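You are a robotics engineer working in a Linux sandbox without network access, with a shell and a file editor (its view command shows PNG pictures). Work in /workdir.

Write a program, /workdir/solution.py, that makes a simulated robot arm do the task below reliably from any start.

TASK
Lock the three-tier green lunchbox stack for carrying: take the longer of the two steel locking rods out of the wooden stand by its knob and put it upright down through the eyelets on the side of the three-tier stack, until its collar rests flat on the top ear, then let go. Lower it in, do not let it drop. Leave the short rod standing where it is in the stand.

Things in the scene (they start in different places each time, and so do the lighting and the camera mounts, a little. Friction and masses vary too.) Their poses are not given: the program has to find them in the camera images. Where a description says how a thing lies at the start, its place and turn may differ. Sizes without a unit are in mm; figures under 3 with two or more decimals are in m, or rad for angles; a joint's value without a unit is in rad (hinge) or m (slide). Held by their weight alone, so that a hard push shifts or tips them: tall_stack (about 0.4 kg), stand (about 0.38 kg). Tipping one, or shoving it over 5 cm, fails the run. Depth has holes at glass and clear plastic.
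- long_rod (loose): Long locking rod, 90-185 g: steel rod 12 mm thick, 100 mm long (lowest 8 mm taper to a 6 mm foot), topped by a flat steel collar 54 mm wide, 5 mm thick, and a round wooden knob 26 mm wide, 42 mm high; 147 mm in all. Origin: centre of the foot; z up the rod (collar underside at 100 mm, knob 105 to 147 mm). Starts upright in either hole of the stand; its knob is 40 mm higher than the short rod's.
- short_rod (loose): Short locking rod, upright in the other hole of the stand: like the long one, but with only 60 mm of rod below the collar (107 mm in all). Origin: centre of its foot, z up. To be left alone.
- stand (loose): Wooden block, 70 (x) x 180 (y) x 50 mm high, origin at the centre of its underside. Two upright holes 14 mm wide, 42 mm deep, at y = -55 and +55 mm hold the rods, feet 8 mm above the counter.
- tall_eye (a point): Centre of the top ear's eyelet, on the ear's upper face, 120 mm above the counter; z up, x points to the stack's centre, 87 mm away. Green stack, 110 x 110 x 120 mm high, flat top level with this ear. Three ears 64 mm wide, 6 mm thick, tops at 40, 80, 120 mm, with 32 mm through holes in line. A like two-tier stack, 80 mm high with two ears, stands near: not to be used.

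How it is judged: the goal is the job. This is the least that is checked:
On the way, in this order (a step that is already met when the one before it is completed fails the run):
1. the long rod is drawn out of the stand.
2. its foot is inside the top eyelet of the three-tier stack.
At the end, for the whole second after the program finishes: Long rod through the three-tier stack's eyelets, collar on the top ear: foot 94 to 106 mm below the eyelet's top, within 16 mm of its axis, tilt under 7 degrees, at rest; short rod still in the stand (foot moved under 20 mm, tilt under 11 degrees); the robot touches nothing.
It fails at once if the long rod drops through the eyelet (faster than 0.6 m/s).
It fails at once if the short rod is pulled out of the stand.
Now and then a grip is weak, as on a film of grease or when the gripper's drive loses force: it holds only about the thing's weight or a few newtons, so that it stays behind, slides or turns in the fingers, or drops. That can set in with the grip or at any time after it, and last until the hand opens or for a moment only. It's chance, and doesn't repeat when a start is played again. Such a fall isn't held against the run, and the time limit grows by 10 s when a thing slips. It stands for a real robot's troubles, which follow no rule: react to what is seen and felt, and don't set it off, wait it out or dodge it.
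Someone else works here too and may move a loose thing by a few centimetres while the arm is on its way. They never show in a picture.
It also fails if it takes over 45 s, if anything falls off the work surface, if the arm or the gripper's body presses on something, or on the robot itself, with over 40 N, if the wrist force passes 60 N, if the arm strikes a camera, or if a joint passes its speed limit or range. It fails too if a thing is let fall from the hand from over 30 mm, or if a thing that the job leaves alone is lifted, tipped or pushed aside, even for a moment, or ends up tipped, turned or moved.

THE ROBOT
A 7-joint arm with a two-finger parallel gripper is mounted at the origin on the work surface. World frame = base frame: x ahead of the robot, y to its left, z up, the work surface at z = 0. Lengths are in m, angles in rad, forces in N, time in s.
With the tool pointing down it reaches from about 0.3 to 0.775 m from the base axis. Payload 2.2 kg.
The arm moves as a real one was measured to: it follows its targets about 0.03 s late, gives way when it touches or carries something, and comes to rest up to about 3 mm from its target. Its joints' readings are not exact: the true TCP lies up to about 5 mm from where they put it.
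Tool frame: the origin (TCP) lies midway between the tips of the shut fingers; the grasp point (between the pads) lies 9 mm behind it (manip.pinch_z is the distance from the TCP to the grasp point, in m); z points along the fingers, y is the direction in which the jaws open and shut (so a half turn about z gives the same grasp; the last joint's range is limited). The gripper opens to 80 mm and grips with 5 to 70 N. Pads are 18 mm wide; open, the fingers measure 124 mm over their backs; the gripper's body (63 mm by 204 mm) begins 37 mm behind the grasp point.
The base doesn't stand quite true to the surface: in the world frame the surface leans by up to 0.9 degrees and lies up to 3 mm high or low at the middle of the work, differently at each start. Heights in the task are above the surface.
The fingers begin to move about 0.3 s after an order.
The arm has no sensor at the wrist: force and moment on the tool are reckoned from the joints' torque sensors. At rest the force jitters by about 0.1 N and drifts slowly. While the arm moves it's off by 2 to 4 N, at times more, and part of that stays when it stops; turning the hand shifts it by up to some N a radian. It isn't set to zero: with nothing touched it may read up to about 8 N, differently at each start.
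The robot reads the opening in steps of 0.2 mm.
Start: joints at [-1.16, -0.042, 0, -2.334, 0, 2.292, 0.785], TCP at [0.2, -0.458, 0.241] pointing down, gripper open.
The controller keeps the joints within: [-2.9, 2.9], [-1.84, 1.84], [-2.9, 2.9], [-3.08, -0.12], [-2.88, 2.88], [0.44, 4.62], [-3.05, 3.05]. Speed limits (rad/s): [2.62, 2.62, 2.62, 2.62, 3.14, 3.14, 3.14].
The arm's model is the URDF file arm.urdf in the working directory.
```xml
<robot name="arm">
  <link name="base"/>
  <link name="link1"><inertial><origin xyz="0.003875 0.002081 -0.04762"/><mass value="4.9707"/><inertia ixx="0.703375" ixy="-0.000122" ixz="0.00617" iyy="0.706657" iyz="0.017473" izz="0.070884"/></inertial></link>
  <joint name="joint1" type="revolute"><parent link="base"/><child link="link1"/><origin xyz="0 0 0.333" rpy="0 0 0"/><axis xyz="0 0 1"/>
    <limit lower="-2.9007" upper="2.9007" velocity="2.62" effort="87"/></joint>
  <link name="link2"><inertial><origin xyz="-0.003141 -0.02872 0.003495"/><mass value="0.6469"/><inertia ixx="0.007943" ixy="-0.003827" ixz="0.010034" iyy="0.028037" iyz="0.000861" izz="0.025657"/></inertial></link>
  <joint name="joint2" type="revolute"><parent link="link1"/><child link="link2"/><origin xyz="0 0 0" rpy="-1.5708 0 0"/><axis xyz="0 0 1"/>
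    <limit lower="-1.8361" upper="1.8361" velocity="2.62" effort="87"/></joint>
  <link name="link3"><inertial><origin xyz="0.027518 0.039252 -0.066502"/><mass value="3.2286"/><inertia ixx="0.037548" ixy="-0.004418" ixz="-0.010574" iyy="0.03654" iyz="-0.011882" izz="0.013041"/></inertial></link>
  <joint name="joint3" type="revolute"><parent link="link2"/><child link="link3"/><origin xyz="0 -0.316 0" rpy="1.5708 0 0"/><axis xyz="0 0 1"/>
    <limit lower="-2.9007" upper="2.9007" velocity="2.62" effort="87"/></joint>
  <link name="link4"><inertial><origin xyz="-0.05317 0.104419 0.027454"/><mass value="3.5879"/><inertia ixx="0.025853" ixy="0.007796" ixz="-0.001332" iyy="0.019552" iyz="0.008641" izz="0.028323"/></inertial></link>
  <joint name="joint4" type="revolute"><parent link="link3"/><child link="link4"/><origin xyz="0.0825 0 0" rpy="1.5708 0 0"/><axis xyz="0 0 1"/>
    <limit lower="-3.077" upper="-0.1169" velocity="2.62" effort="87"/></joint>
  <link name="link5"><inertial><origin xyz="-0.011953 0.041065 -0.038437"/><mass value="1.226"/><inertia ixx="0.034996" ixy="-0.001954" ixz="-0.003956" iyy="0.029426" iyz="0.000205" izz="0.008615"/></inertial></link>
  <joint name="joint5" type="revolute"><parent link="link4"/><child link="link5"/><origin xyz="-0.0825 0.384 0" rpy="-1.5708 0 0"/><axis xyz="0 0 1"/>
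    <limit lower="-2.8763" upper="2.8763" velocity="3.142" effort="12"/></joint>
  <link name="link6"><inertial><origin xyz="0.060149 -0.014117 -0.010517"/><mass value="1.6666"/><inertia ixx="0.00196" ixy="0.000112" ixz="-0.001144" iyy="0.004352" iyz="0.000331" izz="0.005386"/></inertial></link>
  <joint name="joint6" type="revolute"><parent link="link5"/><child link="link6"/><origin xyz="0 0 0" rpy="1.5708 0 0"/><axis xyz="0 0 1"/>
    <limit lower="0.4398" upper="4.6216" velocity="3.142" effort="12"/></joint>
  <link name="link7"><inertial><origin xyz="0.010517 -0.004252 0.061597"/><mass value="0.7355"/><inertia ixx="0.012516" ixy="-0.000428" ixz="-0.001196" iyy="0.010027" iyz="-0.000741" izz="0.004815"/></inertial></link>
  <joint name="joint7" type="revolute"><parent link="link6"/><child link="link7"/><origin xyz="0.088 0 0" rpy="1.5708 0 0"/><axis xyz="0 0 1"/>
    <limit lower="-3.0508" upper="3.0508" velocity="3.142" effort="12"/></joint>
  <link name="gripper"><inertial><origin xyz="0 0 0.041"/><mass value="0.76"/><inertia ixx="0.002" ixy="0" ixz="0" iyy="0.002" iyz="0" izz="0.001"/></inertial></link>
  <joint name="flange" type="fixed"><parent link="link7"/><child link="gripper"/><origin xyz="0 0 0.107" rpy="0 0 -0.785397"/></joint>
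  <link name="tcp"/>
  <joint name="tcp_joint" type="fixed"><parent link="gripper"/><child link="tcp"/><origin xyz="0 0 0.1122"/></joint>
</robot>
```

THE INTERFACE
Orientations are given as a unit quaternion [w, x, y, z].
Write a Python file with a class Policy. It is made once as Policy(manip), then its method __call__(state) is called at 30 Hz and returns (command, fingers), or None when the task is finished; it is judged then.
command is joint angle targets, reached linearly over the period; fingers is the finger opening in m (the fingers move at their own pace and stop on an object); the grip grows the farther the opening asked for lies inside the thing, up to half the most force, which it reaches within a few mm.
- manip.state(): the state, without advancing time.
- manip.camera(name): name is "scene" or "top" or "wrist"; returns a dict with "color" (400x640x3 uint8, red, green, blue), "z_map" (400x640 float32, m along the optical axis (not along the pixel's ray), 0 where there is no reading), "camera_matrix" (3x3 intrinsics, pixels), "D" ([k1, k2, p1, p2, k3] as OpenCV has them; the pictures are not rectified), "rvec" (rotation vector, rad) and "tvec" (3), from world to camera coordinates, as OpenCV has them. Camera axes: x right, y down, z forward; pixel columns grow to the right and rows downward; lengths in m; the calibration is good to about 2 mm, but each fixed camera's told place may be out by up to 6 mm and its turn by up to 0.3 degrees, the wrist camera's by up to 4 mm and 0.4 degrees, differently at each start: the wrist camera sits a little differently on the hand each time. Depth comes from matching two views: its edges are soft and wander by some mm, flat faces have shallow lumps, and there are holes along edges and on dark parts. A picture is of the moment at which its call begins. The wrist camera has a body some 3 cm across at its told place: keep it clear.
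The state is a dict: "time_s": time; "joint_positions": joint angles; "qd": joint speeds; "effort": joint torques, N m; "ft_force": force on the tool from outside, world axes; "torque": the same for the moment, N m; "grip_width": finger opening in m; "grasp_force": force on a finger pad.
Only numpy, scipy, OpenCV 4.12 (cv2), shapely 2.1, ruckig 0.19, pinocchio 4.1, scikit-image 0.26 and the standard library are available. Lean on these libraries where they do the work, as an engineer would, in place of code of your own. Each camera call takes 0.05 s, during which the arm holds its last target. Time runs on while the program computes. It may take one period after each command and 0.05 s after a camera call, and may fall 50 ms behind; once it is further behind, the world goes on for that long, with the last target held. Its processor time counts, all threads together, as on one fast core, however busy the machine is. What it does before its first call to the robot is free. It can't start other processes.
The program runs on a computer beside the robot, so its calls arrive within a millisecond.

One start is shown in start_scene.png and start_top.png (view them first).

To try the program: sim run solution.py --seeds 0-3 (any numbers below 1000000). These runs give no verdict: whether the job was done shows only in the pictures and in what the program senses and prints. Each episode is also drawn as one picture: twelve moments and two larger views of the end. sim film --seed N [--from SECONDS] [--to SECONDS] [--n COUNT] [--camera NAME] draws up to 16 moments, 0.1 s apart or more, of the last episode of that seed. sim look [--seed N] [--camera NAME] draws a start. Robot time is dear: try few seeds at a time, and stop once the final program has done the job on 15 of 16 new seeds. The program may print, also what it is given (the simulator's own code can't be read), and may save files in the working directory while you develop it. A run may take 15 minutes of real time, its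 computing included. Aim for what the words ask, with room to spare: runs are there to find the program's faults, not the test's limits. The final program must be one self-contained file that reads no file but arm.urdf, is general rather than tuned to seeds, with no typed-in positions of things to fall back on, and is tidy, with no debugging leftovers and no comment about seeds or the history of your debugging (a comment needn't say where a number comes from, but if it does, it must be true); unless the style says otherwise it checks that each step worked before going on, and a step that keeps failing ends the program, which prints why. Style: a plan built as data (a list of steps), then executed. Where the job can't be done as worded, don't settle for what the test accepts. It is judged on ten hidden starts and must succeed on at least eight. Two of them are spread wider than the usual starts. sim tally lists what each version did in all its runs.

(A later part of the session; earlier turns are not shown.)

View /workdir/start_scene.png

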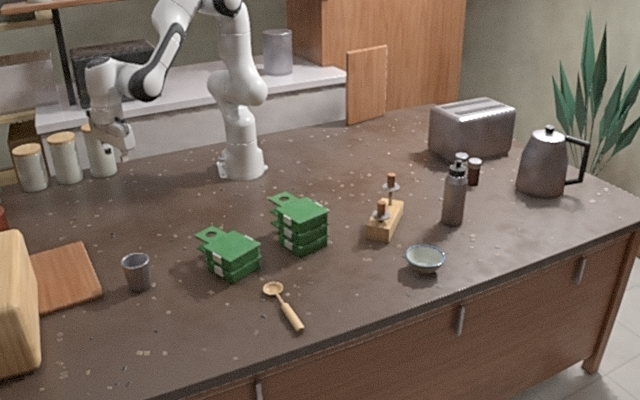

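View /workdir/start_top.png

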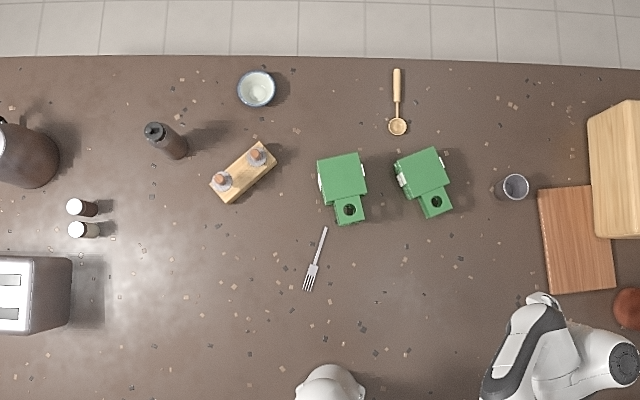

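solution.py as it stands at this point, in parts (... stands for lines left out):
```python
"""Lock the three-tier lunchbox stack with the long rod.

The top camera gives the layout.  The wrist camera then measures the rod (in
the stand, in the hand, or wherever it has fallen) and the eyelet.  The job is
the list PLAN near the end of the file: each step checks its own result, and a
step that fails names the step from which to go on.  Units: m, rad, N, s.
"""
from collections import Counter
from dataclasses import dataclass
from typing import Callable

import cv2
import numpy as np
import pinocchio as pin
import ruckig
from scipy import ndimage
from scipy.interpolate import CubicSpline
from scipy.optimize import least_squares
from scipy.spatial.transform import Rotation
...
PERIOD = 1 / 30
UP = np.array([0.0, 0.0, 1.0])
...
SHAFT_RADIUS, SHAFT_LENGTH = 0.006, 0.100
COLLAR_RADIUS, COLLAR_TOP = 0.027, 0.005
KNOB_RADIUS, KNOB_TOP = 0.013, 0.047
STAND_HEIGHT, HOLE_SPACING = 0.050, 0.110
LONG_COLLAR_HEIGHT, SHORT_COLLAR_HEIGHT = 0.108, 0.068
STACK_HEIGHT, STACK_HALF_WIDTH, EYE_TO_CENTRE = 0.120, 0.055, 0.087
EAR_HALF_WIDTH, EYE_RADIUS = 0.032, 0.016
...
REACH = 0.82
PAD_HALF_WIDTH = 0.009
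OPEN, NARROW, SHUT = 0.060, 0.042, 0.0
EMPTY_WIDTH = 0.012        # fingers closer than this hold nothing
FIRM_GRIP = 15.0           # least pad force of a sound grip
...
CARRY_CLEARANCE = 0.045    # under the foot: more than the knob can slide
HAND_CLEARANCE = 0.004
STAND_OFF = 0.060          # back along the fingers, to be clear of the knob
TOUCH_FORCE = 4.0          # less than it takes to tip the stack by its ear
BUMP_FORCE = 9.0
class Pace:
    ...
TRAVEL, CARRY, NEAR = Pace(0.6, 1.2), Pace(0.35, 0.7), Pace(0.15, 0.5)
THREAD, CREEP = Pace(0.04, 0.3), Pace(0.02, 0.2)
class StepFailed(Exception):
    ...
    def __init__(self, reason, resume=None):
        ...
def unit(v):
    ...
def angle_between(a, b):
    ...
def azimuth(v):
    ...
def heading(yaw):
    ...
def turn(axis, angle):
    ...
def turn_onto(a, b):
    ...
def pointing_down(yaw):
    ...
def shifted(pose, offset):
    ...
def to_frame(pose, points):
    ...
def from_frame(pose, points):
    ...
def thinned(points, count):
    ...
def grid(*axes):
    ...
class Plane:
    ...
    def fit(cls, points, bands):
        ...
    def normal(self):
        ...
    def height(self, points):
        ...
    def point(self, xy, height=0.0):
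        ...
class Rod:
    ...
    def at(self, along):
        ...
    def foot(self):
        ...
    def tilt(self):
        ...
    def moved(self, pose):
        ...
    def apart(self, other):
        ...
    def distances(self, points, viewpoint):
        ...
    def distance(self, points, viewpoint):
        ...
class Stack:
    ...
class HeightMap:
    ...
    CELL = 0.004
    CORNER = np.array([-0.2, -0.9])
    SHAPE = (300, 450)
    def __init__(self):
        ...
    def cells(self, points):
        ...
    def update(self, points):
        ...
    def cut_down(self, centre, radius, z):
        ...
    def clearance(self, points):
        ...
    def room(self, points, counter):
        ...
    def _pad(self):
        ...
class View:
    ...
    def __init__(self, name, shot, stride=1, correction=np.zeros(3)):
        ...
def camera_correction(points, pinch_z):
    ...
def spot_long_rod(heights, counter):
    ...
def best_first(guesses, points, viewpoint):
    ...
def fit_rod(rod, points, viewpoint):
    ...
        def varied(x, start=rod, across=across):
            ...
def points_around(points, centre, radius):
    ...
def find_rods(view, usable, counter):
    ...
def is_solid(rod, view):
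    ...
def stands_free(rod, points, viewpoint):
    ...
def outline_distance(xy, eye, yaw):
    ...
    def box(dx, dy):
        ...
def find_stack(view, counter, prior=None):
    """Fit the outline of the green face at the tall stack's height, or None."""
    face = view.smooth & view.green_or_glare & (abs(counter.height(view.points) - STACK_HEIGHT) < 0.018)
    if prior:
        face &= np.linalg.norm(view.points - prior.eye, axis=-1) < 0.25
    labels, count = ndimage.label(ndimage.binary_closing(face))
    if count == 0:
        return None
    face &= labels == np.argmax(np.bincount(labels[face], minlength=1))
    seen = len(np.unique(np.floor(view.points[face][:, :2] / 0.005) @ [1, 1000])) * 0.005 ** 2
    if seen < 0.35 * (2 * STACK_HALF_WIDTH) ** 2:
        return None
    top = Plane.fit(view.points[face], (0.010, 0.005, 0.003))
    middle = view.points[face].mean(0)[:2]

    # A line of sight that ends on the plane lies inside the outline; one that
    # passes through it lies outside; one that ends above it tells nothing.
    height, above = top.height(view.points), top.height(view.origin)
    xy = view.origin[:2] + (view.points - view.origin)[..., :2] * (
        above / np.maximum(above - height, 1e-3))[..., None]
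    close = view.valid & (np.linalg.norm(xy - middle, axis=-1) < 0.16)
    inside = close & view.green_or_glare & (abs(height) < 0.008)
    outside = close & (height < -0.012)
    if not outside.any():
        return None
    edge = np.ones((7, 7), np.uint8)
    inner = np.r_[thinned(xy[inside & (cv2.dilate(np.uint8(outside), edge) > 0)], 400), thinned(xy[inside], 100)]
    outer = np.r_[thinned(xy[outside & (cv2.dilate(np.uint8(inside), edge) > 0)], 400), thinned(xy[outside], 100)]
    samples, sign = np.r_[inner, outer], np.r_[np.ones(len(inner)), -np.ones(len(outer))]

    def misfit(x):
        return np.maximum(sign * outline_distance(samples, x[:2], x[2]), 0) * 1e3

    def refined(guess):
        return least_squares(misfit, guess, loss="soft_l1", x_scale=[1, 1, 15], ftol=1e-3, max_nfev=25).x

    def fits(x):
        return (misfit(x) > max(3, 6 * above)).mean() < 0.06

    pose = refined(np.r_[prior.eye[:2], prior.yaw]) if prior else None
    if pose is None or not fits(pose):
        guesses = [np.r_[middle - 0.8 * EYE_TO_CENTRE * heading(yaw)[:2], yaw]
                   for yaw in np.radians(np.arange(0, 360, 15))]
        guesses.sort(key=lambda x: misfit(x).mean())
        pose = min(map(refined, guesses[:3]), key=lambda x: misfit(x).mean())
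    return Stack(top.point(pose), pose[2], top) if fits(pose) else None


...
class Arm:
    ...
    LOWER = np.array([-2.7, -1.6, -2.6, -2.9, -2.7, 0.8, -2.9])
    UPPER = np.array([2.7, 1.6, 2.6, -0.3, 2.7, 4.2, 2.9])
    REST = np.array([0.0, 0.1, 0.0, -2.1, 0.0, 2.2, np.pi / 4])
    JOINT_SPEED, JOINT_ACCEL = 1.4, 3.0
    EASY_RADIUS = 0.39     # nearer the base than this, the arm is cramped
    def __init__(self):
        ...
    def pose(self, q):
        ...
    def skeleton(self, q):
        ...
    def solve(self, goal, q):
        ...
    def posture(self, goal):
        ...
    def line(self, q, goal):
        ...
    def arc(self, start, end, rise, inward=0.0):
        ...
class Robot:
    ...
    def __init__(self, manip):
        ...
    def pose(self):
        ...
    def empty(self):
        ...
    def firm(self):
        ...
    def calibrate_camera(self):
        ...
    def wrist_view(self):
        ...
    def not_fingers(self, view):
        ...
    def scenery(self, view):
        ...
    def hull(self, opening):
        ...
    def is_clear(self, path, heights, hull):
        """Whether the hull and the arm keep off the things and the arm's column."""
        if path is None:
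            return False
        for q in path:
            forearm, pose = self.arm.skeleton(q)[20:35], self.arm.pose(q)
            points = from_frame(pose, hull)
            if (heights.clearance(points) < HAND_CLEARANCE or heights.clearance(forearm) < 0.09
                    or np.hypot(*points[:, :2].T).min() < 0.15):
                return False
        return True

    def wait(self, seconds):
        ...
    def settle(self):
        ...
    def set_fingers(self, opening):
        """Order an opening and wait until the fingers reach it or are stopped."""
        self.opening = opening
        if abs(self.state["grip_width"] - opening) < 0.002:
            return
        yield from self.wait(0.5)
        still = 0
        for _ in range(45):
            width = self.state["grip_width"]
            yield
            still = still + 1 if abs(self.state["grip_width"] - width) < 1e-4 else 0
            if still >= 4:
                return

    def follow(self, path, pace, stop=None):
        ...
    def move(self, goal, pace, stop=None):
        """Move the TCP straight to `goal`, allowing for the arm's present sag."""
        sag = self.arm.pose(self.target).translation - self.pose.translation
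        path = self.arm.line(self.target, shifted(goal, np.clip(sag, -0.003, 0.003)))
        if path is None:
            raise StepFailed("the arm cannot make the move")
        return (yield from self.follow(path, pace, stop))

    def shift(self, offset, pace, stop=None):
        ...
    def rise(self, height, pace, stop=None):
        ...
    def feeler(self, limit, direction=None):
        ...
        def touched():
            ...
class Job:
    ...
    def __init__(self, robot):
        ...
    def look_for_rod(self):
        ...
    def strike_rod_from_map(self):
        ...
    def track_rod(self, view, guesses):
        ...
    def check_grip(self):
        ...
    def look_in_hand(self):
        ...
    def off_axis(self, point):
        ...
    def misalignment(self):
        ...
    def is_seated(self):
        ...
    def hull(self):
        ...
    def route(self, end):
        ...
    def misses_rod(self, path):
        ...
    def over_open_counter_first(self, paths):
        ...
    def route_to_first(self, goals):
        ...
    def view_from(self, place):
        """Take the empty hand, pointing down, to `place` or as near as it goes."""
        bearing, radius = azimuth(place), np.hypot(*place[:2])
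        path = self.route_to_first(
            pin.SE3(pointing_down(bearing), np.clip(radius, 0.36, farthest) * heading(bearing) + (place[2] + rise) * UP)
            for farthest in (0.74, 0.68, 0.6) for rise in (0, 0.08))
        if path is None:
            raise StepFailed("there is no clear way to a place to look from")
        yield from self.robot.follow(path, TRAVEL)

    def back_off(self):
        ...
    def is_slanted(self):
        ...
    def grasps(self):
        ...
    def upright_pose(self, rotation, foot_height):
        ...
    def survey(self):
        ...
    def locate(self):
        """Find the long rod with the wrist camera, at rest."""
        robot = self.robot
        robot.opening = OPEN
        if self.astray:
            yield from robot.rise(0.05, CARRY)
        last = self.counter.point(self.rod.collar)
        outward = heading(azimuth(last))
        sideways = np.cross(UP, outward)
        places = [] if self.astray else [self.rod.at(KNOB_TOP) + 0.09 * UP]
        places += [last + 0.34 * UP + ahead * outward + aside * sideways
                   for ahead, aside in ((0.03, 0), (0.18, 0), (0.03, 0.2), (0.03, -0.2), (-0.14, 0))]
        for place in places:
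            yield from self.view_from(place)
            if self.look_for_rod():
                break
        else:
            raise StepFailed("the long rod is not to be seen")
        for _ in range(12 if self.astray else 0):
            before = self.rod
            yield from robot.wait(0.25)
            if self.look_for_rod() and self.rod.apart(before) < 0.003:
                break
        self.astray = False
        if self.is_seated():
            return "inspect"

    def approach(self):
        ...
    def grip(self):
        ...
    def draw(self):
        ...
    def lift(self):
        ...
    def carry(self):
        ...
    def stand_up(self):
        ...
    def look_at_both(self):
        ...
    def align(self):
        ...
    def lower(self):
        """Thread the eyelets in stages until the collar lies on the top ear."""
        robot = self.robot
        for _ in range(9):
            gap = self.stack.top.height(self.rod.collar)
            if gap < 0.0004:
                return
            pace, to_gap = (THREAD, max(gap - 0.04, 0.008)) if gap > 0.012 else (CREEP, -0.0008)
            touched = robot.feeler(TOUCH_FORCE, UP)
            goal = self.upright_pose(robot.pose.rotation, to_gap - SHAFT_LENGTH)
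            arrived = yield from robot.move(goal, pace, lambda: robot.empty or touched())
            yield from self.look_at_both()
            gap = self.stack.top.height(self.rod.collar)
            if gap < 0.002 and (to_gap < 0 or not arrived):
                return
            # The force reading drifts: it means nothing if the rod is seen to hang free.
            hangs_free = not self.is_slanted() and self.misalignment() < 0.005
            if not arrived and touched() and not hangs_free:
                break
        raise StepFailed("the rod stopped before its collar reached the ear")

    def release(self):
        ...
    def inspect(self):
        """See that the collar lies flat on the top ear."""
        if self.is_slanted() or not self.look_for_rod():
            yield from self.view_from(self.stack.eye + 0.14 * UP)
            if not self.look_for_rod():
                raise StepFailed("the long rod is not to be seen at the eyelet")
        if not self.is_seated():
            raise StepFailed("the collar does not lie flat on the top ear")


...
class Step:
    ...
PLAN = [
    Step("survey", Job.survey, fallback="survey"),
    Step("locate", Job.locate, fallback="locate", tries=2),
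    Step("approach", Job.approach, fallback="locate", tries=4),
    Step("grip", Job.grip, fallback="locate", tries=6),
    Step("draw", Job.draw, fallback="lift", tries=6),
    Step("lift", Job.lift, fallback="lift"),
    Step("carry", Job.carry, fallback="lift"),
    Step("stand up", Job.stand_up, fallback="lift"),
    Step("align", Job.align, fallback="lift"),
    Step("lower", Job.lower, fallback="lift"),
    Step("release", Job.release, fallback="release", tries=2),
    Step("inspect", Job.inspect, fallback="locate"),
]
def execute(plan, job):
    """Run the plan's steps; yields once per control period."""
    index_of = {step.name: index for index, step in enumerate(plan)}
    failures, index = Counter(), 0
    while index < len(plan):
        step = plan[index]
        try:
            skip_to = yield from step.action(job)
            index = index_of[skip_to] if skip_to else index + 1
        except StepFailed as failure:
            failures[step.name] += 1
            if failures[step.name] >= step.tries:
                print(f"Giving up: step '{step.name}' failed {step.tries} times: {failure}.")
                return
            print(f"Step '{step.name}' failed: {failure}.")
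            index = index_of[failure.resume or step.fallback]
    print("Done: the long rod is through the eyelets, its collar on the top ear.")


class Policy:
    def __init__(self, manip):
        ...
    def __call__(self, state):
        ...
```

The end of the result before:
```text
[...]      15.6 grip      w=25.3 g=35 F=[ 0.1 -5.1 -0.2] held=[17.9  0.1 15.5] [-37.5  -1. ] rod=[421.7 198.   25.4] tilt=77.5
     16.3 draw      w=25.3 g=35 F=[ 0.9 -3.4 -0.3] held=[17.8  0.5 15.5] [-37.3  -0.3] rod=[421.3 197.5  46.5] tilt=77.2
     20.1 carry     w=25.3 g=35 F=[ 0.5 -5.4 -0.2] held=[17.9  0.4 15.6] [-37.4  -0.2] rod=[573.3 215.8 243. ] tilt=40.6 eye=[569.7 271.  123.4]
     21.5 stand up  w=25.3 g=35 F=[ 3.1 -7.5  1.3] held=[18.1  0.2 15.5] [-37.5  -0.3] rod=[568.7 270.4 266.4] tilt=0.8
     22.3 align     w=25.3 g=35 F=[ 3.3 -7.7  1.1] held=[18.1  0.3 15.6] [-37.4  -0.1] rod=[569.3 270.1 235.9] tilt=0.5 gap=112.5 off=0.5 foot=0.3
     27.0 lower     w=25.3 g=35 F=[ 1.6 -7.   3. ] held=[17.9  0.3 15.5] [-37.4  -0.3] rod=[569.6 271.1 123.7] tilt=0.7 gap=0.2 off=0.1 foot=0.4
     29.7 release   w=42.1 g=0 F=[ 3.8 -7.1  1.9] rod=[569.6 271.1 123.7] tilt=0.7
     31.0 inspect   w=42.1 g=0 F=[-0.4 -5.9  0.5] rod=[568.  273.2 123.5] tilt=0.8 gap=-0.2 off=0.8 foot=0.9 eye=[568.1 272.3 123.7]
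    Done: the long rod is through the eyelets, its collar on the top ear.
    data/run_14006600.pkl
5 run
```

```bash
cd /workdir; python - <<'E'
s=open('solution.py').read()
def rep(a,b):
    global s
    assert s.count(a)==1,(s.count(a),a)
    s=s.replace(a,b)
rep('''"""Take the empty hand, pointing down, to `place` or as near as it goes."""''','''"""Take the empty hand, pointing down, to `place` or as near as it goes,
        and tell whether the long rod is seen from there."""''')
rep('''        if path is None:
            raise StepFailed("there is no clear way to a place to look from")
        yield from self.robot.follow(path, TRAVEL)
''','''        if path is None:
            return False
        yield from self.robot.follow(path, TRAVEL)
        return self.look_for_rod()
''')
rep('''            yield from self.view_from(place)
            if self.look_for_rod():
                break''','''            if (yield from self.view_from(place)):
                break''')
rep('''        if self.is_slanted() or not self.look_for_rod():
            yield from self.view_from(self.stack.eye + 0.14 * UP)
            if not self.look_for_rod():
                raise StepFailed("the long rod is not to be seen at the eyelet")
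''','''        seen = not self.is_slanted() and self.look_for_rod()
        if not seen and not (yield from self.view_from(self.stack.eye + 0.14 * UP)):
            raise StepFailed("the long rod is not to be seen at the eyelet")
''')
rep('''            gap = self.stack.top.height(self.rod.collar)
            if gap < 0.002 and''','''            if self.misalignment() > EYE_RADIUS:
                raise StepFailed("the rod is not in line with the eyelets")
            gap = self.stack.top.height(self.rod.collar)
            if gap < 0.002 and''')
rep("from collections import Counter\n","import collections\n")
rep("failures, index = Counter(), 0","failures, index = collections.Counter(), 0")
rep("            if still >= 4:","            if still >= 4:")
open('solution.py','w').write(s)
E
sed -n '/^class Job/,$p' solution.py; awk 'length>120' solution.py
```

```text
class Job:
    """The steps of the plan, and what they have learned about the scene."""

    def __init__(self, robot):
        self.robot = robot
        self.counter = None
        self.heights = HeightMap()
        self.stack = None
        self.rod = None        # the long rod in the world, as last seen
        self.held = None       # the long rod in the tool frame, while in the hand
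        self.grasp = None      # tool pose at which to take the rod
        self.astray = False    # the rod has left the hand unseen

    # -- looking

    def look_for_rod(self):
        """Find the long rod in a wrist view, and bring the map up to date."""
        robot = self.robot
        view = robot.wrist_view()
        usable = robot.not_fingers(view)
        ground = view.points[usable & view.smooth & (abs(self.counter.height(view.points)) < 0.015)]
        if len(ground) > 15000:
            self.counter = Plane.fit(ground, (0.015, 0.006, 0.003))
        rods = [rod for rod in find_rods(view, usable, self.counter)
                if rod.tilt > 0.25 or abs(self.counter.height(rod.collar) - SHORT_COLLAR_HEIGHT) > 0.015]
        self.heights.update(robot.scenery(view))
        if not rods:
            return False
        self.rod = min(rods, key=self.rod.apart)
        self.strike_rod_from_map()
        self.stack = find_stack(view, self.counter, self.stack) or self.stack
        return True

    def strike_rod_from_map(self):
        rod = self.rod
        below = rod.collar[2] - COLLAR_RADIUS * np.sin(rod.tilt) - 0.002
        for along, radius in ((0.0, COLLAR_RADIUS + 0.007), (KNOB_TOP - 0.01, KNOB_RADIUS + 0.007)):
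            self.heights.cut_down(rod.at(along), radius, below)

    def track_rod(self, view, guesses):
        """The rod near the first guess in a wrist view, or None."""
        points = view.points[self.robot.not_fingers(view) & view.smooth & ~view.green]
        points = points[self.counter.height(points) > 0.006]
        guess = best_first(guesses, points_around(points, guesses[0].at(0.015), 0.055), view.origin)[0]
        return fit_rod(guess, points_around(points, guess.collar, 0.11), view.origin)

    def check_grip(self):
        """Fail, back to the search for the rod, if the hand has lost it."""
        if self.robot.empty:
            self.rod, self.held, self.astray = self.held.moved(self.robot.pose), None, True
            raise StepFailed("the rod slipped out of the fingers", resume="locate")

    def look_in_hand(self):
        """Measure the rod in the fingers, where it may have slid or turned."""
        self.check_grip()
        view, pose = self.robot.wrist_view(), self.robot.pose
        pinch = pin.SE3(np.eye(3), -self.robot.manip.pinch_z * UP)
        slid = [Rod(self.held.at(-slide), self.held.axis)
                for slide in (0, -0.006, 0.006, 0.012, 0.018, 0.024, 0.03, 0.036)]
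        swings = [pinch * pin.SE3(turn([0, 1, 0], angle), np.zeros(3)) * pinch.inverse()
                  for angle in (0, -0.2, 0.2, -0.4, 0.4, -0.65, 0.65, -0.9, 0.9, -1.2, 1.2)]
        rod = self.track_rod(view, [rod.moved(pose * swing) for swing in swings for rod in slid])
        if rod is None:
            yield from self.robot.wait(0.5)
            self.check_grip()
            raise StepFailed("the rod cannot be made out in the fingers")
        self.rod, self.held = rod, rod.moved(pose.inverse())
        return view

    def off_axis(self, point):
        """The way from `point` to the eyelets' axis, across that axis."""
        offset, normal = self.stack.eye - point, self.stack.top.normal
        return offset - (offset @ normal) * normal

    def misalignment(self):
        return max(np.linalg.norm(self.off_axis(end)) for end in (self.rod.foot, self.rod.collar))

    def is_seated(self):
        return (abs(self.stack.top.height(self.rod.collar)) < 0.003
                and np.linalg.norm(self.off_axis(self.rod.collar)) < EYE_RADIUS - SHAFT_RADIUS + 0.003
                and angle_between(self.rod.axis, self.stack.top.normal) < np.radians(4))

    # -- getting about

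    def hull(self):
        """Points on the hand and on the rod in it, in the tool frame."""
        hull = self.robot.hull(self.robot.opening)
        if self.held is None:
            return hull
        shaft = np.linspace(self.held.foot, self.held.collar, 6)
        return np.r_[hull, shaft]

    def route(self, end):
        """Clear joint waypoints from here to the joints `end`, or None."""
        robot = self.robot
        for rise in (0.0, 0.04, 0.1, 0.18):
            paths = [robot.arm.arc(robot.target, end, rise, inward)
                     for inward in ((0.0, 0.07, 0.14, 0.2) if self.held else (0.0,))]
            paths = [path for path in paths if path is not None]
            if len(paths) > 1:
                paths = self.over_open_counter_first(paths)
            for path in paths:
                if robot.is_clear(path[1:], self.heights, self.hull()) and self.misses_rod(path[1:]):
                    return path
        return None

    def misses_rod(self, path):
        """Whether the hand keeps off the loose rod, which the map leaves out."""
        if self.held or self.astray:
            return True
        hull = self.hull()
        points = np.concatenate([from_frame(self.robot.arm.pose(q), hull) for q in path])
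        return self.rod.distance(points, self.rod.at(1.0)).min() > 0.008

    def over_open_counter_first(self, paths):
        """Order paths by how little they carry the rod over or beside things,
        which it could knock or get wedged between if it fell."""
        places = np.array([[self.robot.arm.pose(q).act(self.held.collar) for q in path] for path in paths])
        crowding = np.clip(1 - self.heights.room(places, self.counter) / 0.12, 0.15, 1)
        lengths = np.linalg.norm(np.gradient(places, axis=1), axis=-1)
        return [paths[index] for index in np.argsort((crowding * lengths).sum(1))]

    def route_to_first(self, goals):
        """A clear route to the first of the tool poses that has one, or None."""
        for goal in goals:
            end = self.robot.arm.posture(goal)
            path = None if end is None else self.route(end)
            if path is not None:
                return path
        return None

    def view_from(self, place):
        """Take the empty hand, pointing down, to `place` or as near as it goes,
        and tell whether the long rod is seen from there."""
        bearing, radius = azimuth(place), np.hypot(*place[:2])
        path = self.route_to_first(
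            pin.SE3(pointing_down(bearing), np.clip(radius, 0.36, farthest) * heading(bearing) + (place[2] + rise) * UP)
            for farthest in (0.74, 0.68, 0.6) for rise in (0, 0.08))
        if path is None:
            return False
        yield from self.robot.follow(path, TRAVEL)
        return self.look_for_rod()

    def back_off(self):
        """Open the hand and draw it off the knob."""
        robot = self.robot
        yield from robot.set_fingers(max(robot.opening, NARROW if self.is_slanted() else OPEN))
        self.held = None
        yield from robot.shift(-STAND_OFF * robot.pose.rotation[:, 2], NEAR)
        if self.is_slanted():
            yield from robot.rise(0.08, CARRY)

    def is_slanted(self):
        return angle_between(self.robot.pose.rotation[:, 2], -UP) > np.radians(25)

    def grasps(self):
        """Tool poses and openings for taking the knob, the best first."""
        rod, pinch_z = self.rod, self.robot.manip.pinch_z
        if rod.tilt < np.radians(30):
            lean = turn_onto(UP, rod.axis) if rod.tilt > np.radians(6) else np.eye(3)
            turns = [lean @ pointing_down(azimuth(rod.collar) + yaw)
                     for yaw in np.radians([0, 30, -30, 60, -60, 90, -90, 135, -135])]
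            pinch = rod.at(COLLAR_TOP + 0.005 + pinch_z)
        else:
            # A lying rod is taken from above its knob's end, with the camera on
            # the foot's side; the hand later leans by `pitch` to stand it up.
            jaws = unit(np.cross(UP, rod.axis))
            endwise = np.c_[np.cross(jaws, -rod.axis), jaws, -rod.axis]
            if endwise[2, 0] < 0:
                endwise = endwise * [-1, -1, 1]
            turns = [turn(UP, skew) @ turn(rod.axis, roll) @ endwise @ turn([0, 1, 0], -pitch)
                     for skew in np.radians([0, 14, -14])
                     for roll in np.radians([0, 10, -10, 20, -20, 30, -30, 40, -40])
                     for pitch in np.radians([40, 30, 50, 60, 70, 80])]
            pinch = rod.at(COLLAR_TOP + 0.024) + 0.002 * UP
        return [(pin.SE3(rotation, pinch + pinch_z * rotation[:, 2]), opening)
                for opening in (OPEN, NARROW) for rotation in turns]

    def upright_pose(self, rotation, foot_height):
        """The tool pose nearest `rotation` that stands the held rod on the
        eyelets' axis, with its foot `foot_height` above the top ear."""
        normal = self.stack.top.normal
        rotation = turn_onto(rotation @ self.held.axis, normal) @ rotation
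        return pin.SE3(rotation, self.stack.eye + foot_height * normal - rotation @ self.held.foot)

    # -- the steps

    def survey(self):
        """Find the counter, the tall stack and the long rod from above."""
        robot = self.robot
        yield
        robot.calibrate_camera()
        view = View("top", robot.manip.camera("top"))
        radius = np.hypot(view.points[..., 0], view.points[..., 1])
        in_reach = view.smooth & (radius > 0.25) & (radius < REACH) & (view.points[..., 0] > 0.2)
        self.counter = Plane.fit(view.points[in_reach & (abs(view.points[..., 2]) < 0.03)], (0.02, 0.01, 0.005))
        points = view.points[view.valid]
        on_arm = points[:, 2] > 0.03
        raised = points[on_arm]
        on_arm[on_arm] = np.any([((raised - centre) ** 2).sum(1) < 0.14 ** 2
                                 for centre in robot.arm.skeleton(robot.target)[::2]], axis=0)
        self.heights.update(points[~on_arm & (points[:, 2] < 0.3)])
        self.stack = find_stack(view, self.counter)
        if self.stack is None:
            raise StepFailed("the three-tier stack is not to be seen")
        self.rod = spot_long_rod(self.heights, self.counter)
        if self.rod is None:
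            raise StepFailed("the stand with the long rod is not to be seen")

    def locate(self):
        """Find the long rod with the wrist camera, at rest."""
        robot = self.robot
        robot.opening = OPEN
        if self.astray:
            yield from robot.rise(0.05, CARRY)
        last = self.counter.point(self.rod.collar)
        outward = heading(azimuth(last))
        sideways = np.cross(UP, outward)
        places = [] if self.astray else [self.rod.at(KNOB_TOP) + 0.09 * UP]
        places += [last + 0.34 * UP + ahead * outward + aside * sideways
                   for ahead, aside in ((0.03, 0), (0.18, 0), (0.03, 0.2), (0.03, -0.2), (-0.14, 0))]
        for place in places:
            if (yield from self.view_from(place)):
                break
        else:
            raise StepFailed("the long rod is not to be seen")
        for _ in range(12 if self.astray else 0):
            before = self.rod
            yield from robot.wait(0.25)
            if self.look_for_rod() and self.rod.apart(before) < 0.003:
                break
        self.astray = False
        if self.is_seated():
            return "inspect"

    def approach(self):
        """Bring the open fingers in line with the knob, just short of it."""
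        robot, arm = self.robot, self.robot.arm
        hulls = {opening: robot.hull(opening) for opening in (OPEN, NARROW)}
        for grasp, opening in self.grasps():
            if self.heights.clearance(from_frame(grasp, hulls[opening])) < HAND_CLEARANCE:
                continue
            end = arm.posture(shifted(grasp, -STAND_OFF * grasp.rotation[:, 2]))
            if end is None or not robot.is_clear(arm.line(end, grasp), self.heights, hulls[opening]):
                continue
            path = self.route(end)
            if path is not None:
                break
        else:
            raise StepFailed("there is no clear way to the knob")
        robot.opening = opening
        yield from robot.follow(path, CARRY)
        planned = self.rod
        self.rod = self.track_rod(robot.wrist_view(), [planned]) or planned
        if self.rod is planned or self.rod.apart(planned) > 0.012:
            raise StepFailed("the rod is no longer where it was seen")
        self.grasp = shifted(grasp, self.rod.at(0.02) - planned.at(0.02))

    def grip(self):
        """Put the fingers round the knob, centre them on it and shut them."""
        robot = self.robot
        arrived = yield from robot.move(self.grasp, NEAR, robot.feeler(BUMP_FORCE))
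        rod = self.track_rod(robot.wrist_view(), [self.rod])
        if not arrived or rod is None or rod.apart(self.rod) > 0.01:
            yield from self.back_off()
            raise StepFailed("the knob is not between the fingers")
        error = self.grasp.translation + rod.at(0.02) - self.rod.at(0.02) - robot.pose.translation
        if np.linalg.norm(error) > 0.0012:
            yield from robot.shift(error, THREAD)
        yield from robot.set_fingers(SHUT)
        self.rod, self.held = rod, rod.moved(robot.pose.inverse())
        if not robot.firm or abs(robot.state["grip_width"] - 2 * KNOB_RADIUS) > 0.004:
            yield from self.back_off()
            raise StepFailed("the grip on the knob is not sound")

    def draw(self):
        """Draw the rod up a little and see that it comes along; if not, put it back."""
        robot = self.robot
        start, before = self.rod, self.held
        yield from robot.rise(0.022, CARRY, lambda: not robot.firm)
        yield from self.look_in_hand()
        if not robot.firm or (before.collar - self.held.collar) @ before.axis > 0.0015:
            raised = max(self.rod.collar[2] - start.collar[2], 0)
            yield from robot.shift(-raised * UP, THREAD, robot.feeler(TOUCH_FORCE, UP))
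            yield from self.back_off()
            raise StepFailed("the grip is weak, so the rod was put back", resume="locate")

    def lift(self):
        """Lift the rod straight up until it clears the stacks."""
        robot = self.robot
        rod = self.held.moved(robot.pose)
        rise = self.stack.eye[2] + CARRY_CLEARANCE - min(rod.foot[2], rod.collar[2] - COLLAR_RADIUS)
        if rise > 0.005:
            yield from robot.rise(rise, CARRY, lambda: robot.empty)
        self.check_grip()

    def carry(self):
        """Take the rod over the stack, hand pointing down, and sight the eyelet."""
        robot, stack = self.robot, self.stack
        goals = []
        for rise in (0.0, 0.06):
            for yaw in (azimuth(stack.eye), stack.yaw):
                rotation = pointing_down(yaw)
                rod = self.held.moved(pin.SE3(rotation, np.zeros(3)))
                lowest = min(rod.foot[2], rod.collar[2] - COLLAR_RADIUS, -0.08)
                aside = 0.05 * rotation[:, 1] if rod.tilt > np.radians(15) else 0
                goals.append(pin.SE3(rotation, stack.eye + (CARRY_CLEARANCE + rise - lowest) * UP + aside))
        path = self.route_to_first(goals)
        if path is None:
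            raise StepFailed("there is no clear way to the stack")
        yield from robot.follow(path, CARRY, lambda: robot.empty)
        view = yield from self.look_in_hand()
        stack = find_stack(view, self.counter, self.stack)
        if stack is None:
            yield from robot.rise(0.1, CARRY, lambda: robot.empty)
            view = yield from self.look_in_hand()
            stack = find_stack(view, self.counter, self.stack)
        if stack is None:
            raise StepFailed("the eyelet is not to be seen")
        self.stack = stack
        scene = robot.scenery(view)
        self.heights.update(scene[self.rod.distance(scene, view.origin) > 0.015])
        self.heights.cut_down(stack.eye, 2 * EAR_HALF_WIDTH, stack.eye[2])

    def stand_up(self):
        """Turn the rod upright, with the hand on a side that leaves it room to descend."""
        robot, arm = self.robot, self.robot.arm
        hand = robot.hull(OPEN)
        for yaw in np.radians([0, 30, -30, 60, -60, 90, -90, 120, -120, 150, -150, 180]):
            rotation = turn(UP, yaw) @ robot.pose.rotation
            above = self.upright_pose(rotation, CARRY_CLEARANCE)
            if yaw == 0 and self.rod.tilt < np.radians(15):
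                end, path = arm.solve(above, robot.target), []
            else:
                end = arm.posture(above)
                path = None if end is None else self.route(end)
            if end is None or path is None:
                continue
            seated = self.upright_pose(rotation, -SHAFT_LENGTH)
            descent = arm.line(end, seated)
            if (robot.is_clear(descent, self.heights, hand)
                    and arm.line(descent[-1], shifted(seated, -STAND_OFF * seated.rotation[:, 2])) is not None):
                if len(path):
                    yield from robot.follow(path, CARRY, lambda: robot.empty)
                    yield from self.look_in_hand()
                return
        raise StepFailed("there is no room for the hand over the eyelet")

    def look_at_both(self):
        """Measure the held rod and, if the camera faces it well, the stack."""
        view = yield from self.look_in_hand()
        if not self.is_slanted():
            self.stack = find_stack(view, self.counter, self.stack) or self.stack

    def align(self):
        """Stand the rod just above the eyelet, on its axis."""
        robot = self.robot
        for _ in range(5):
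            height = 0.012 if np.linalg.norm(self.off_axis(self.rod.foot)) < 0.02 else 0.03
            yield from robot.move(self.upright_pose(robot.pose.rotation, height), NEAR, lambda: robot.empty)
            yield from self.look_at_both()
            if self.misalignment() < 0.0025:
                return
        raise StepFailed("the rod does not come to rest over the eyelet")

    def lower(self):
        """Thread the eyelets in stages until the collar lies on the top ear."""
        robot = self.robot
        for _ in range(9):
            gap = self.stack.top.height(self.rod.collar)
            if gap < 0.0004:
                return
            pace, to_gap = (THREAD, max(gap - 0.04, 0.008)) if gap > 0.012 else (CREEP, -0.0008)
            touched = robot.feeler(TOUCH_FORCE, UP)
            goal = self.upright_pose(robot.pose.rotation, to_gap - SHAFT_LENGTH)
            arrived = yield from robot.move(goal, pace, lambda: robot.empty or touched())
            yield from self.look_at_both()
            if self.misalignment() > EYE_RADIUS:
                raise StepFailed("the rod is not in line with the eyelets")
            gap = self.stack.top.height(self.rod.collar)
            if gap < 0.002 and (to_gap < 0 or not arrived):
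                return
            # The force reading drifts: it means nothing if the rod is seen to hang free.
            hangs_free = not self.is_slanted() and self.misalignment() < 0.005
            if not arrived and touched() and not hangs_free:
                break
        raise StepFailed("the rod stopped before its collar reached the ear")

    def release(self):
        """Let go and draw the hand away."""
        yield from self.back_off()
        if self.robot.state["grasp_force"] > 1.0:
            raise StepFailed("the fingers have not let go")

    def inspect(self):
        """See that the collar lies flat on the top ear."""
        seen = not self.is_slanted() and self.look_for_rod()
        if not seen and not (yield from self.view_from(self.stack.eye + 0.14 * UP)):
            raise StepFailed("the long rod is not to be seen at the eyelet")
        if not self.is_seated():
            raise StepFailed("the collar does not lie flat on the top ear")


@dataclass(frozen=True)
class Step:
    """`action` may return the name of a later step to skip to."""
    name: str
    action: Callable
    fallback: str
    tries: int = 3


PLAN = [
    Step("survey", Job.survey, fallback="survey"),
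    Step("locate", Job.locate, fallback="locate", tries=2),
    Step("approach", Job.approach, fallback="locate", tries=4),
    Step("grip", Job.grip, fallback="locate", tries=6),
    Step("draw", Job.draw, fallback="lift", tries=6),
    Step("lift", Job.lift, fallback="lift"),
    Step("carry", Job.carry, fallback="lift"),
    Step("stand up", Job.stand_up, fallback="lift"),
    Step("align", Job.align, fallback="lift"),
    Step("lower", Job.lower, fallback="lift"),
    Step("release", Job.release, fallback="release", tries=2),
    Step("inspect", Job.inspect, fallback="locate"),
]


def execute(plan, job):
    """Run the plan's steps; yields once per control period."""
    index_of = {step.name: index for index, step in enumerate(plan)}
    failures, index = collections.Counter(), 0
    while index < len(plan):
        step = plan[index]
        try:
            skip_to = yield from step.action(job)
            index = index_of[skip_to] if skip_to else index + 1
        except StepFailed as failure:
            failures[step.name] += 1
            if failures[step.name] >= step.tries:
                print(f"Giving up: step '{step.name}' failed {step.tries} times: {failure}.")
                return
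            print(f"Step '{step.name}' failed: {failure}.")
            index = index_of[failure.resume or step.fallback]
    print("Done: the long rod is through the eyelets, its collar on the top ear.")


class Policy:
    def __init__(self, manip):
        self.robot = Robot(manip)
        self.run = execute(PLAN, Job(self.robot))

    def __call__(self, state):
        self.robot.state = state
        try:
            next(self.run)
        except StopIteration:
            return None
        return self.robot.target, self.robot.opening
```

```bash
cd /workdir; python - <<'E'
s=open('solution.py').read()
def rep(a,b):
    global s
    assert s.count(a)==1,(s.count(a),a)
    s=s.replace(a,b)
rep('''        if self.robot.empty:
            self.rod, self.held''','''        if self.held is None:
            raise StepFailed("the hand holds no rod", resume="locate")
        if self.robot.empty:
            self.rod, self.held''')
rep('''        robot = self.robot
        rod = self.held.moved(robot.pose)
''','''        robot = self.robot
        self.check_grip()
        rod = self.held.moved(robot.pose)
''')
rep("    labels, count = ndimage.label(ndimage.binary_closing(face))","    labels, count = ndimage.label(ndimage.binary_closing(face))")
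open('solution.py','w').write(s)
E
sim run solution.py --seeds 100-107
```

```text
seed 100: ran (18.65 s, 0.1 s of it while the program computed)
  peaks (forces smoothed over 0.04 s; joint_speed as a share of its limit): {'wrist_N': 3.57, 'joint_speed': 0.46}
  printed:
    Done: the long rod is through the eyelets, its collar on the top ear.
seed 101: ran (18.35 s, 0.1 s of it while the program computed)
  peaks (forces smoothed over 0.04 s; joint_speed as a share of its limit): {'wrist_N': 3.2, 'joint_speed': 0.46}
  printed:
    Done: the long rod is through the eyelets, its collar on the top ear.
seed 102: ran (18.72 s, 0.11 s of it while the program computed)
  peaks (forces smoothed over 0.04 s; joint_speed as a share of its limit): {'wrist_N': 3.4, 'joint_speed': 0.4}; upsets: ['tall_stack was moved 26 mm at 1.7 s']
  printed:
    Done: the long rod is through the eyelets, its collar on the top ear.
seed 103: ran (19.82 s, 0.1 s of it while the program computed)
  peaks (forces smoothed over 0.04 s; joint_speed as a share of its limit): {'wrist_N': 3.3, 'joint_speed': 0.38}; upsets: ['tall_stack was moved 18 mm at 1.0 s']
  printed:
    Done: the long rod is through the eyelets, its collar on the top ear.
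seed 104: ran (18.41 s, 0.16 s of it while the program computed)
  peaks (forces smoothed over 0.04 s; joint_speed as a share of its limit): {'wrist_N': 2.86, 'joint_speed': 0.46}
  printed:
    Done: the long rod is through the eyelets, its collar on the top ear.
seed 105: ran (17.52 s, 0.17 s of it while the program computed)
  peaks (forces smoothed over 0.04 s; joint_speed as a share of its limit): {'wrist_N': 3.24, 'joint_speed': 0.37}
  printed:
    Done: the long rod is through the eyelets, its collar on the top ear.
seed 106: ran (19.02 s, 0.17 s of it while the program computed)
  peaks (forces smoothed over 0.04 s; joint_speed as a share of its limit): {'wrist_N': 3.26, 'joint_speed': 0.36}
  printed:
    Done: the long rod is through the eyelets, its collar on the top ear.
seed 107: ran (19.14 s, 0.23 s of it while the program computed)
  peaks (forces smoothed over 0.04 s; joint_speed as a share of its limit): {'wrist_N': 3.3, 'joint_speed': 0.43}
  printed:
    Done: the long rod is through the eyelets, its collar on the top ear.
seed 100 drawn, picture: /workdir/pics/film_44_100.png
seed 101 drawn, picture: /workdir/pics/film_44_101.png
seed 102 drawn, picture: /workdir/pics/film_44_102.png
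seed 103 drawn, picture: /workdir/pics/film_44_103.png
seed 104 drawn, picture: /workdir/pics/film_44_104.png
seed 105 drawn, picture: /workdir/pics/film_44_105.png
seed 106 drawn, picture: /workdir/pics/film_44_106.png
seed 107 drawn, picture: /workdir/pics/film_44_107.png
8 run
```

```bash
cd /workdir; sim run solution.py --seeds 108-115 | grep -v -E "drawn|printed"; python -c "
import cv2,glob,numpy as np
im=[cv2.resize(cv2.imread(glob.glob(f'pics/film_*_{s}.png')[0])[675:],(800,300),interpolation=cv2.INTER_AREA) for s in range(100,116)]
for k,n in((0,'m1'),(8,'m2')):cv2.imwrite(n+'.png',np.vstack([np.hstack(im[k+i:k+i+2]) for i in range(0,8,2)]))"; sim tally
```

View /workdir/m1.png

View /workdir/m2.png

```text
seed 108: ran (19.83 s, 0.23 s of it while the program computed)
  peaks (forces smoothed over 0.04 s; joint_speed as a share of its limit): {'wrist_N': 2.93, 'joint_speed': 0.42}; upsets: ['tall_stack was moved 27 mm at 10.2 s']
    Done: the long rod is through the eyelets, its collar on the top ear.
seed 109: ran (23.64 s, 0.19 s of it while the program computed)
  peaks (forces smoothed over 0.04 s; joint_speed as a share of its limit): {'wrist_N': 3.49, 'joint_speed': 0.48}
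    Step 'draw' failed: the grip is weak, so the rod was put back.
    Done: the long rod is through the eyelets, its collar on the top ear.
seed 110: ran (16.96 s, 0.21 s of it while the program computed)
  peaks (forces smoothed over 0.04 s; joint_speed as a share of its limit): {'wrist_N': 3.35, 'joint_speed': 0.43}
    Done: the long rod is through the eyelets, its collar on the top ear.
seed 111: ran (18.52 s, 0.2 s of it while the program computed)
  peaks (forces smoothed over 0.04 s; joint_speed as a share of its limit): {'wrist_N': 2.82, 'joint_speed': 0.4}
    Done: the long rod is through the eyelets, its collar on the top ear.
seed 112: ran (24.13 s, 0.12 s of it while the program computed)
  peaks (forces smoothed over 0.04 s; joint_speed as a share of its limit): {'wrist_N': 3.62, 'joint_speed': 0.46}
    Step 'draw' failed: the grip is weak, so the rod was put back.
    Done: the long rod is through the eyelets, its collar on the top ear.
seed 113: ran (23.35 s, 0.07 s of it while the program computed)
  peaks (forces smoothed over 0.04 s; joint_speed as a share of its limit): {'wrist_N': 2.86, 'joint_speed': 0.45}
    Step 'draw' failed: the grip is weak, so the rod was put back.
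    Done: the long rod is through the eyelets, its collar on the top ear.
seed 114: ran (16.81 s, 0.19 s of it while the program computed)
  peaks (forces smoothed over 0.04 s; joint_speed as a share of its limit): {'wrist_N': 3.48, 'joint_speed': 0.38}
    Done: the long rod is through the eyelets, its collar on the top ear.
seed 115: ran (19.81 s, 0.42 s of it while the program computed)
  peaks (forces smoothed over 0.04 s; joint_speed as a share of its limit): {'wrist_N': 2.81, 'joint_speed': 0.39}
    Done: the long rod is through the eyelets, its collar on the top ear.
8 run
version 1, cap.py: 4 runs, on seeds 0-3; peak wrist force 0 N, highest fall 0 mm, largest shift of a thing to be left alone 0 mm
version 2, explore.py: 3 runs, on seeds 0-2; peak wrist force 3 N, highest fall 0 mm, largest shift of a thing to be left alone 0 mm
version 3, dev.py: 12 runs, on seeds 0-11; peak wrist force 4 N, highest fall 0 mm, largest shift of a thing to be left alone 0 mm
version 4, dev.py: 2 runs, on seeds 4-5; peak wrist force 4 N, highest fall 67 mm, largest shift of a thing to be left alone 0 mm
version 5, dev.py: 4 runs, on seeds 12-15; peak wrist force 3 N, highest fall 135 mm, largest shift of a thing to be left alone 2 mm
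version 6, dev.py: 3 runs, on seeds 16-18; peak wrist force 12 N, highest fall 148 mm, largest shift of a thing to be left alone 0 mm
version 7, dev.py: 2 runs, on seeds 19-20; peak wrist force 3 N, highest fall 131 mm, largest shift of a thing to be left alone 0 mm
version 8, dev.py: 1 runs, on seeds 21; peak wrist force 10 N, highest fall 16 mm, largest shift of a thing to be left alone 0 mm
version 9, dev.py: 5 runs, on seeds 14-18; peak wrist force 3 N, highest fall 122 mm, largest shift of a thing to be left alone 5 mm
version 10, solution.py as it stands: 16 runs, on seeds 100-115; peak wrist force 4 N, highest fall 0 mm, largest shift of a thing to be left alone 0 mm
```

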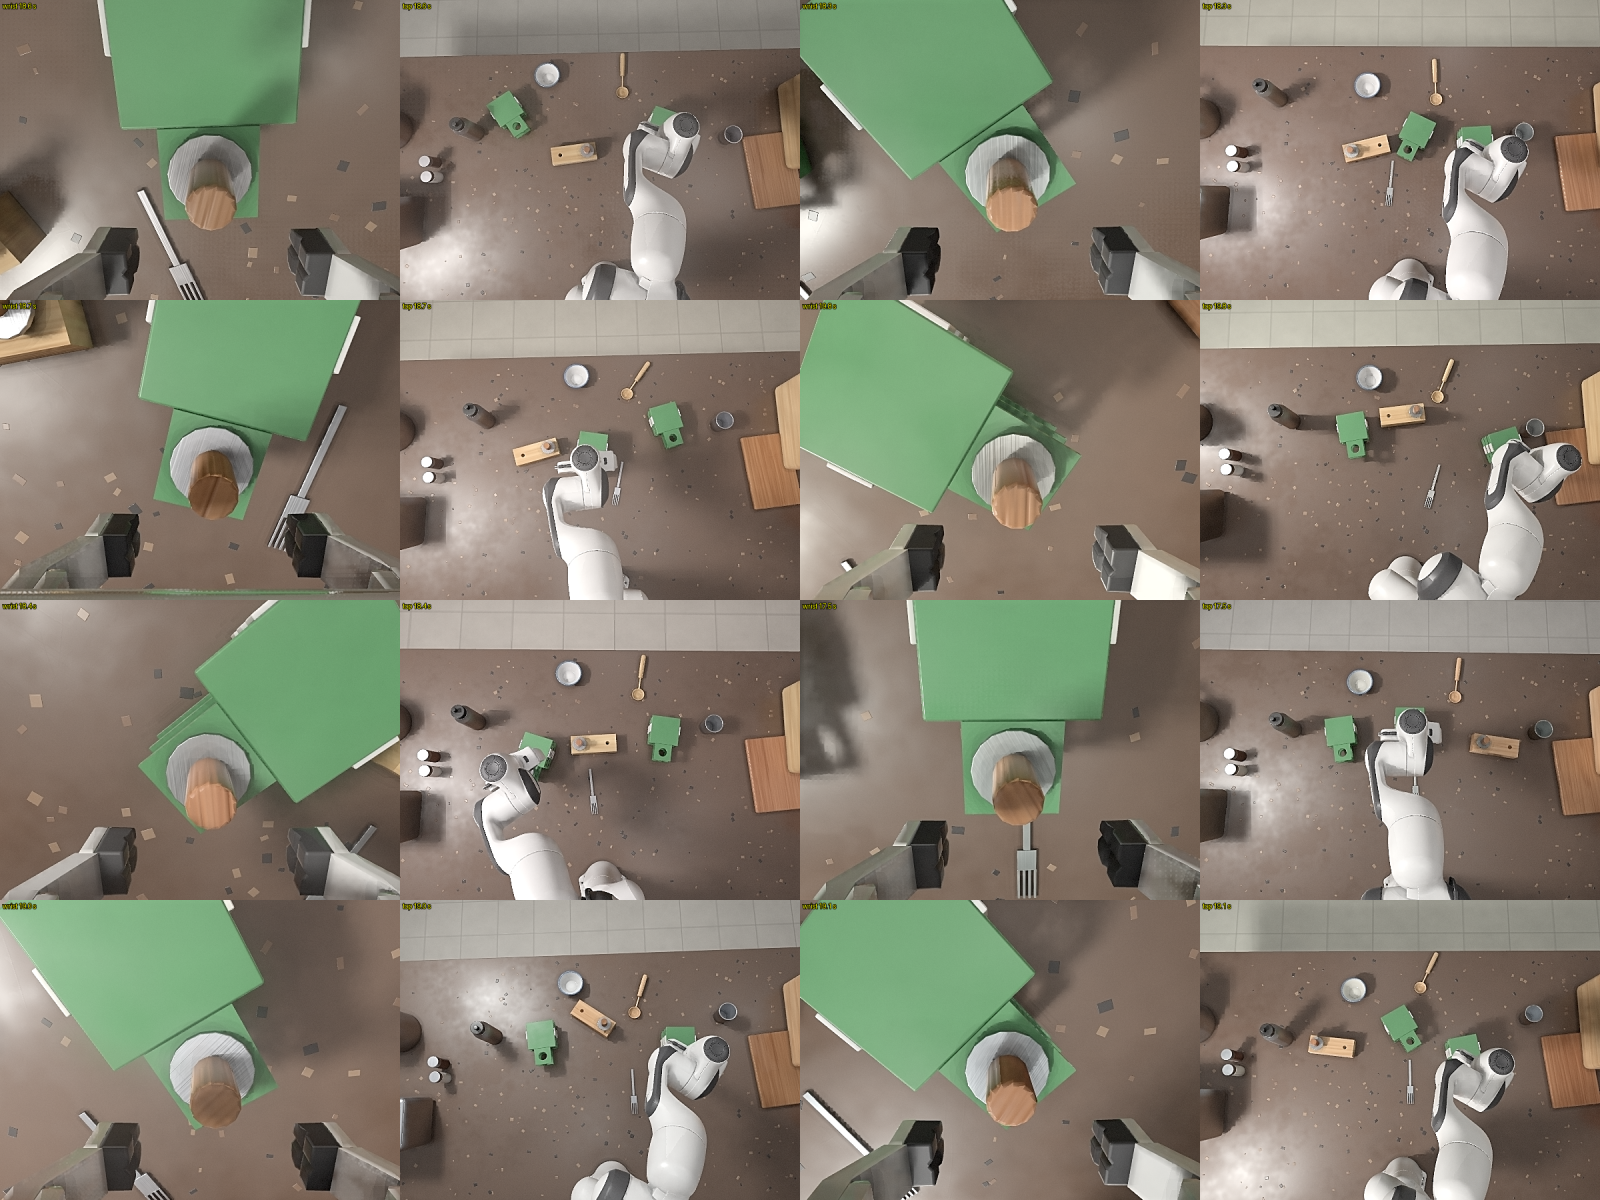

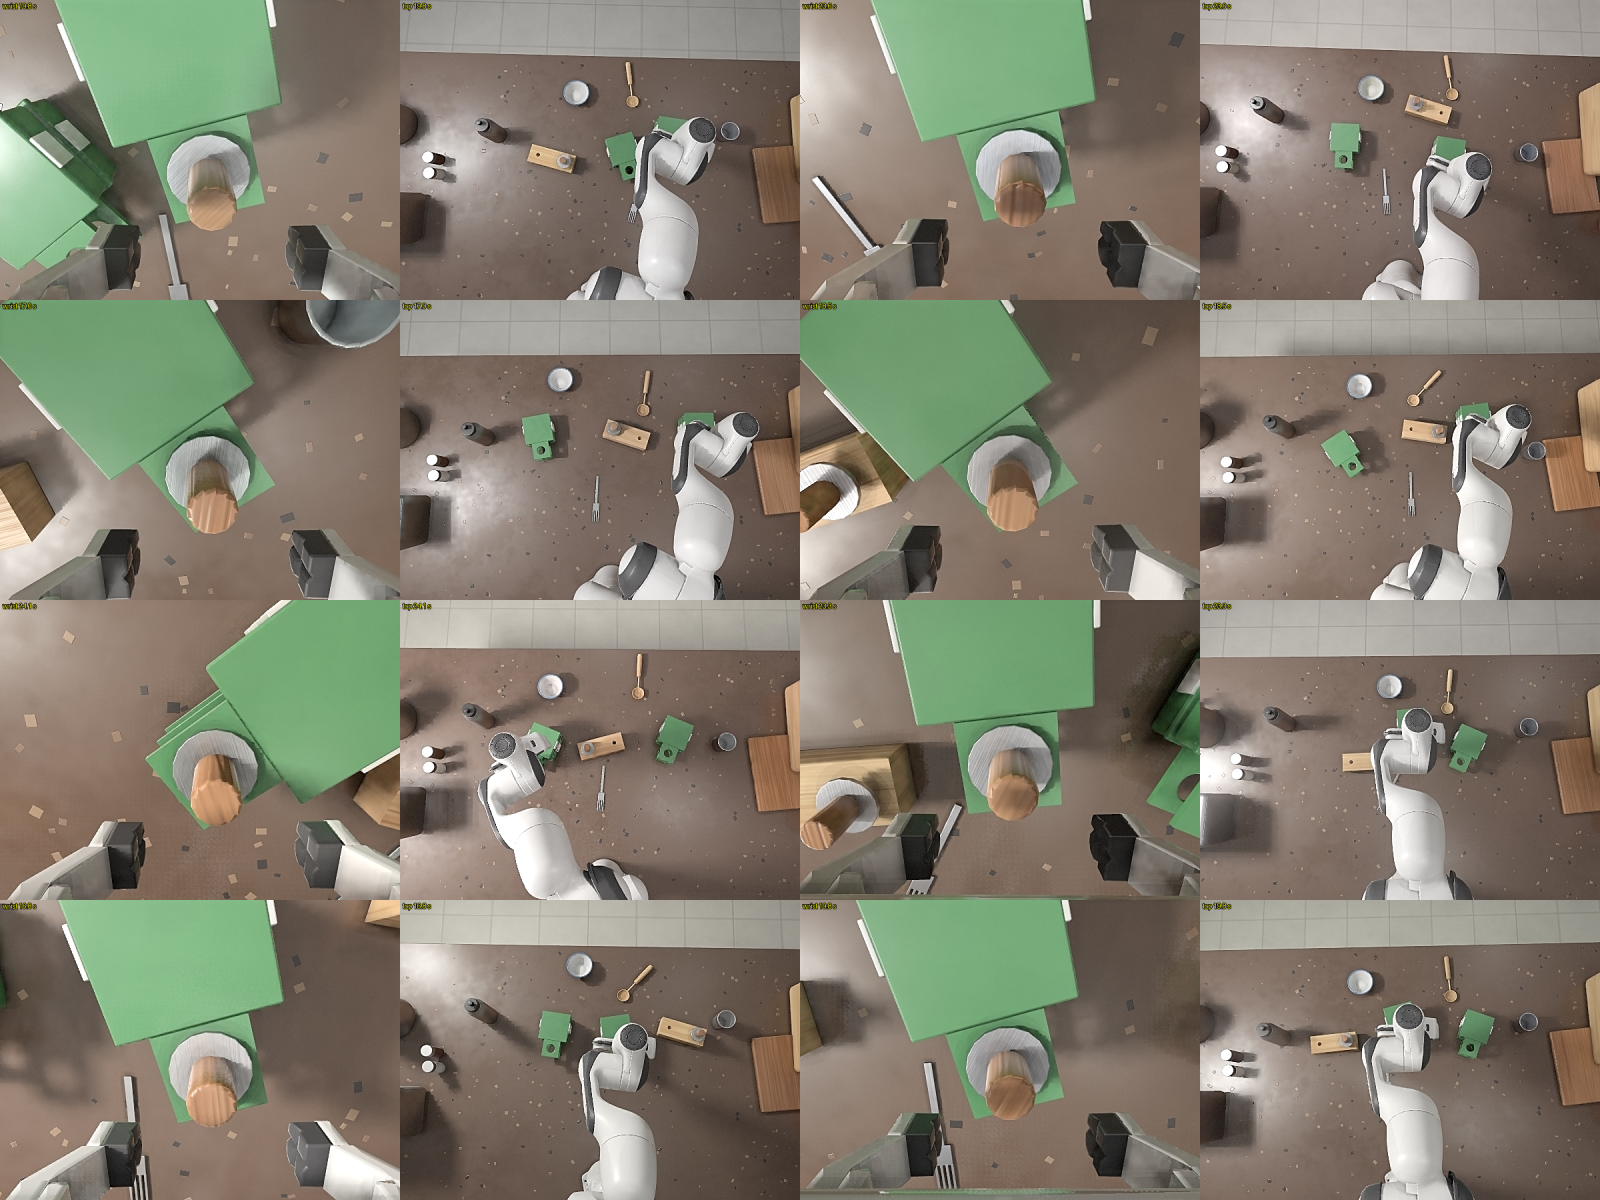

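```bash
cd /workdir; rm -rf data __pycache__ cap.py explore.py dev.py devtail.py inj.py off*.py v.py v2.py v3.py soldbg.py m.png m1.png m2.png; ls; grep -n -i -E "seed|debug|pickle|open\(" solution.py; sim tally | tail -1
```

```text
arm.urdf
pics
solution.py
start_scene.png
start_top.png
version 10, solution.py as it stands: 16 runs, on seeds 100-115; peak wrist force 4 N, highest fall 0 mm, largest shift of a thing to be left alone 0 mm
```

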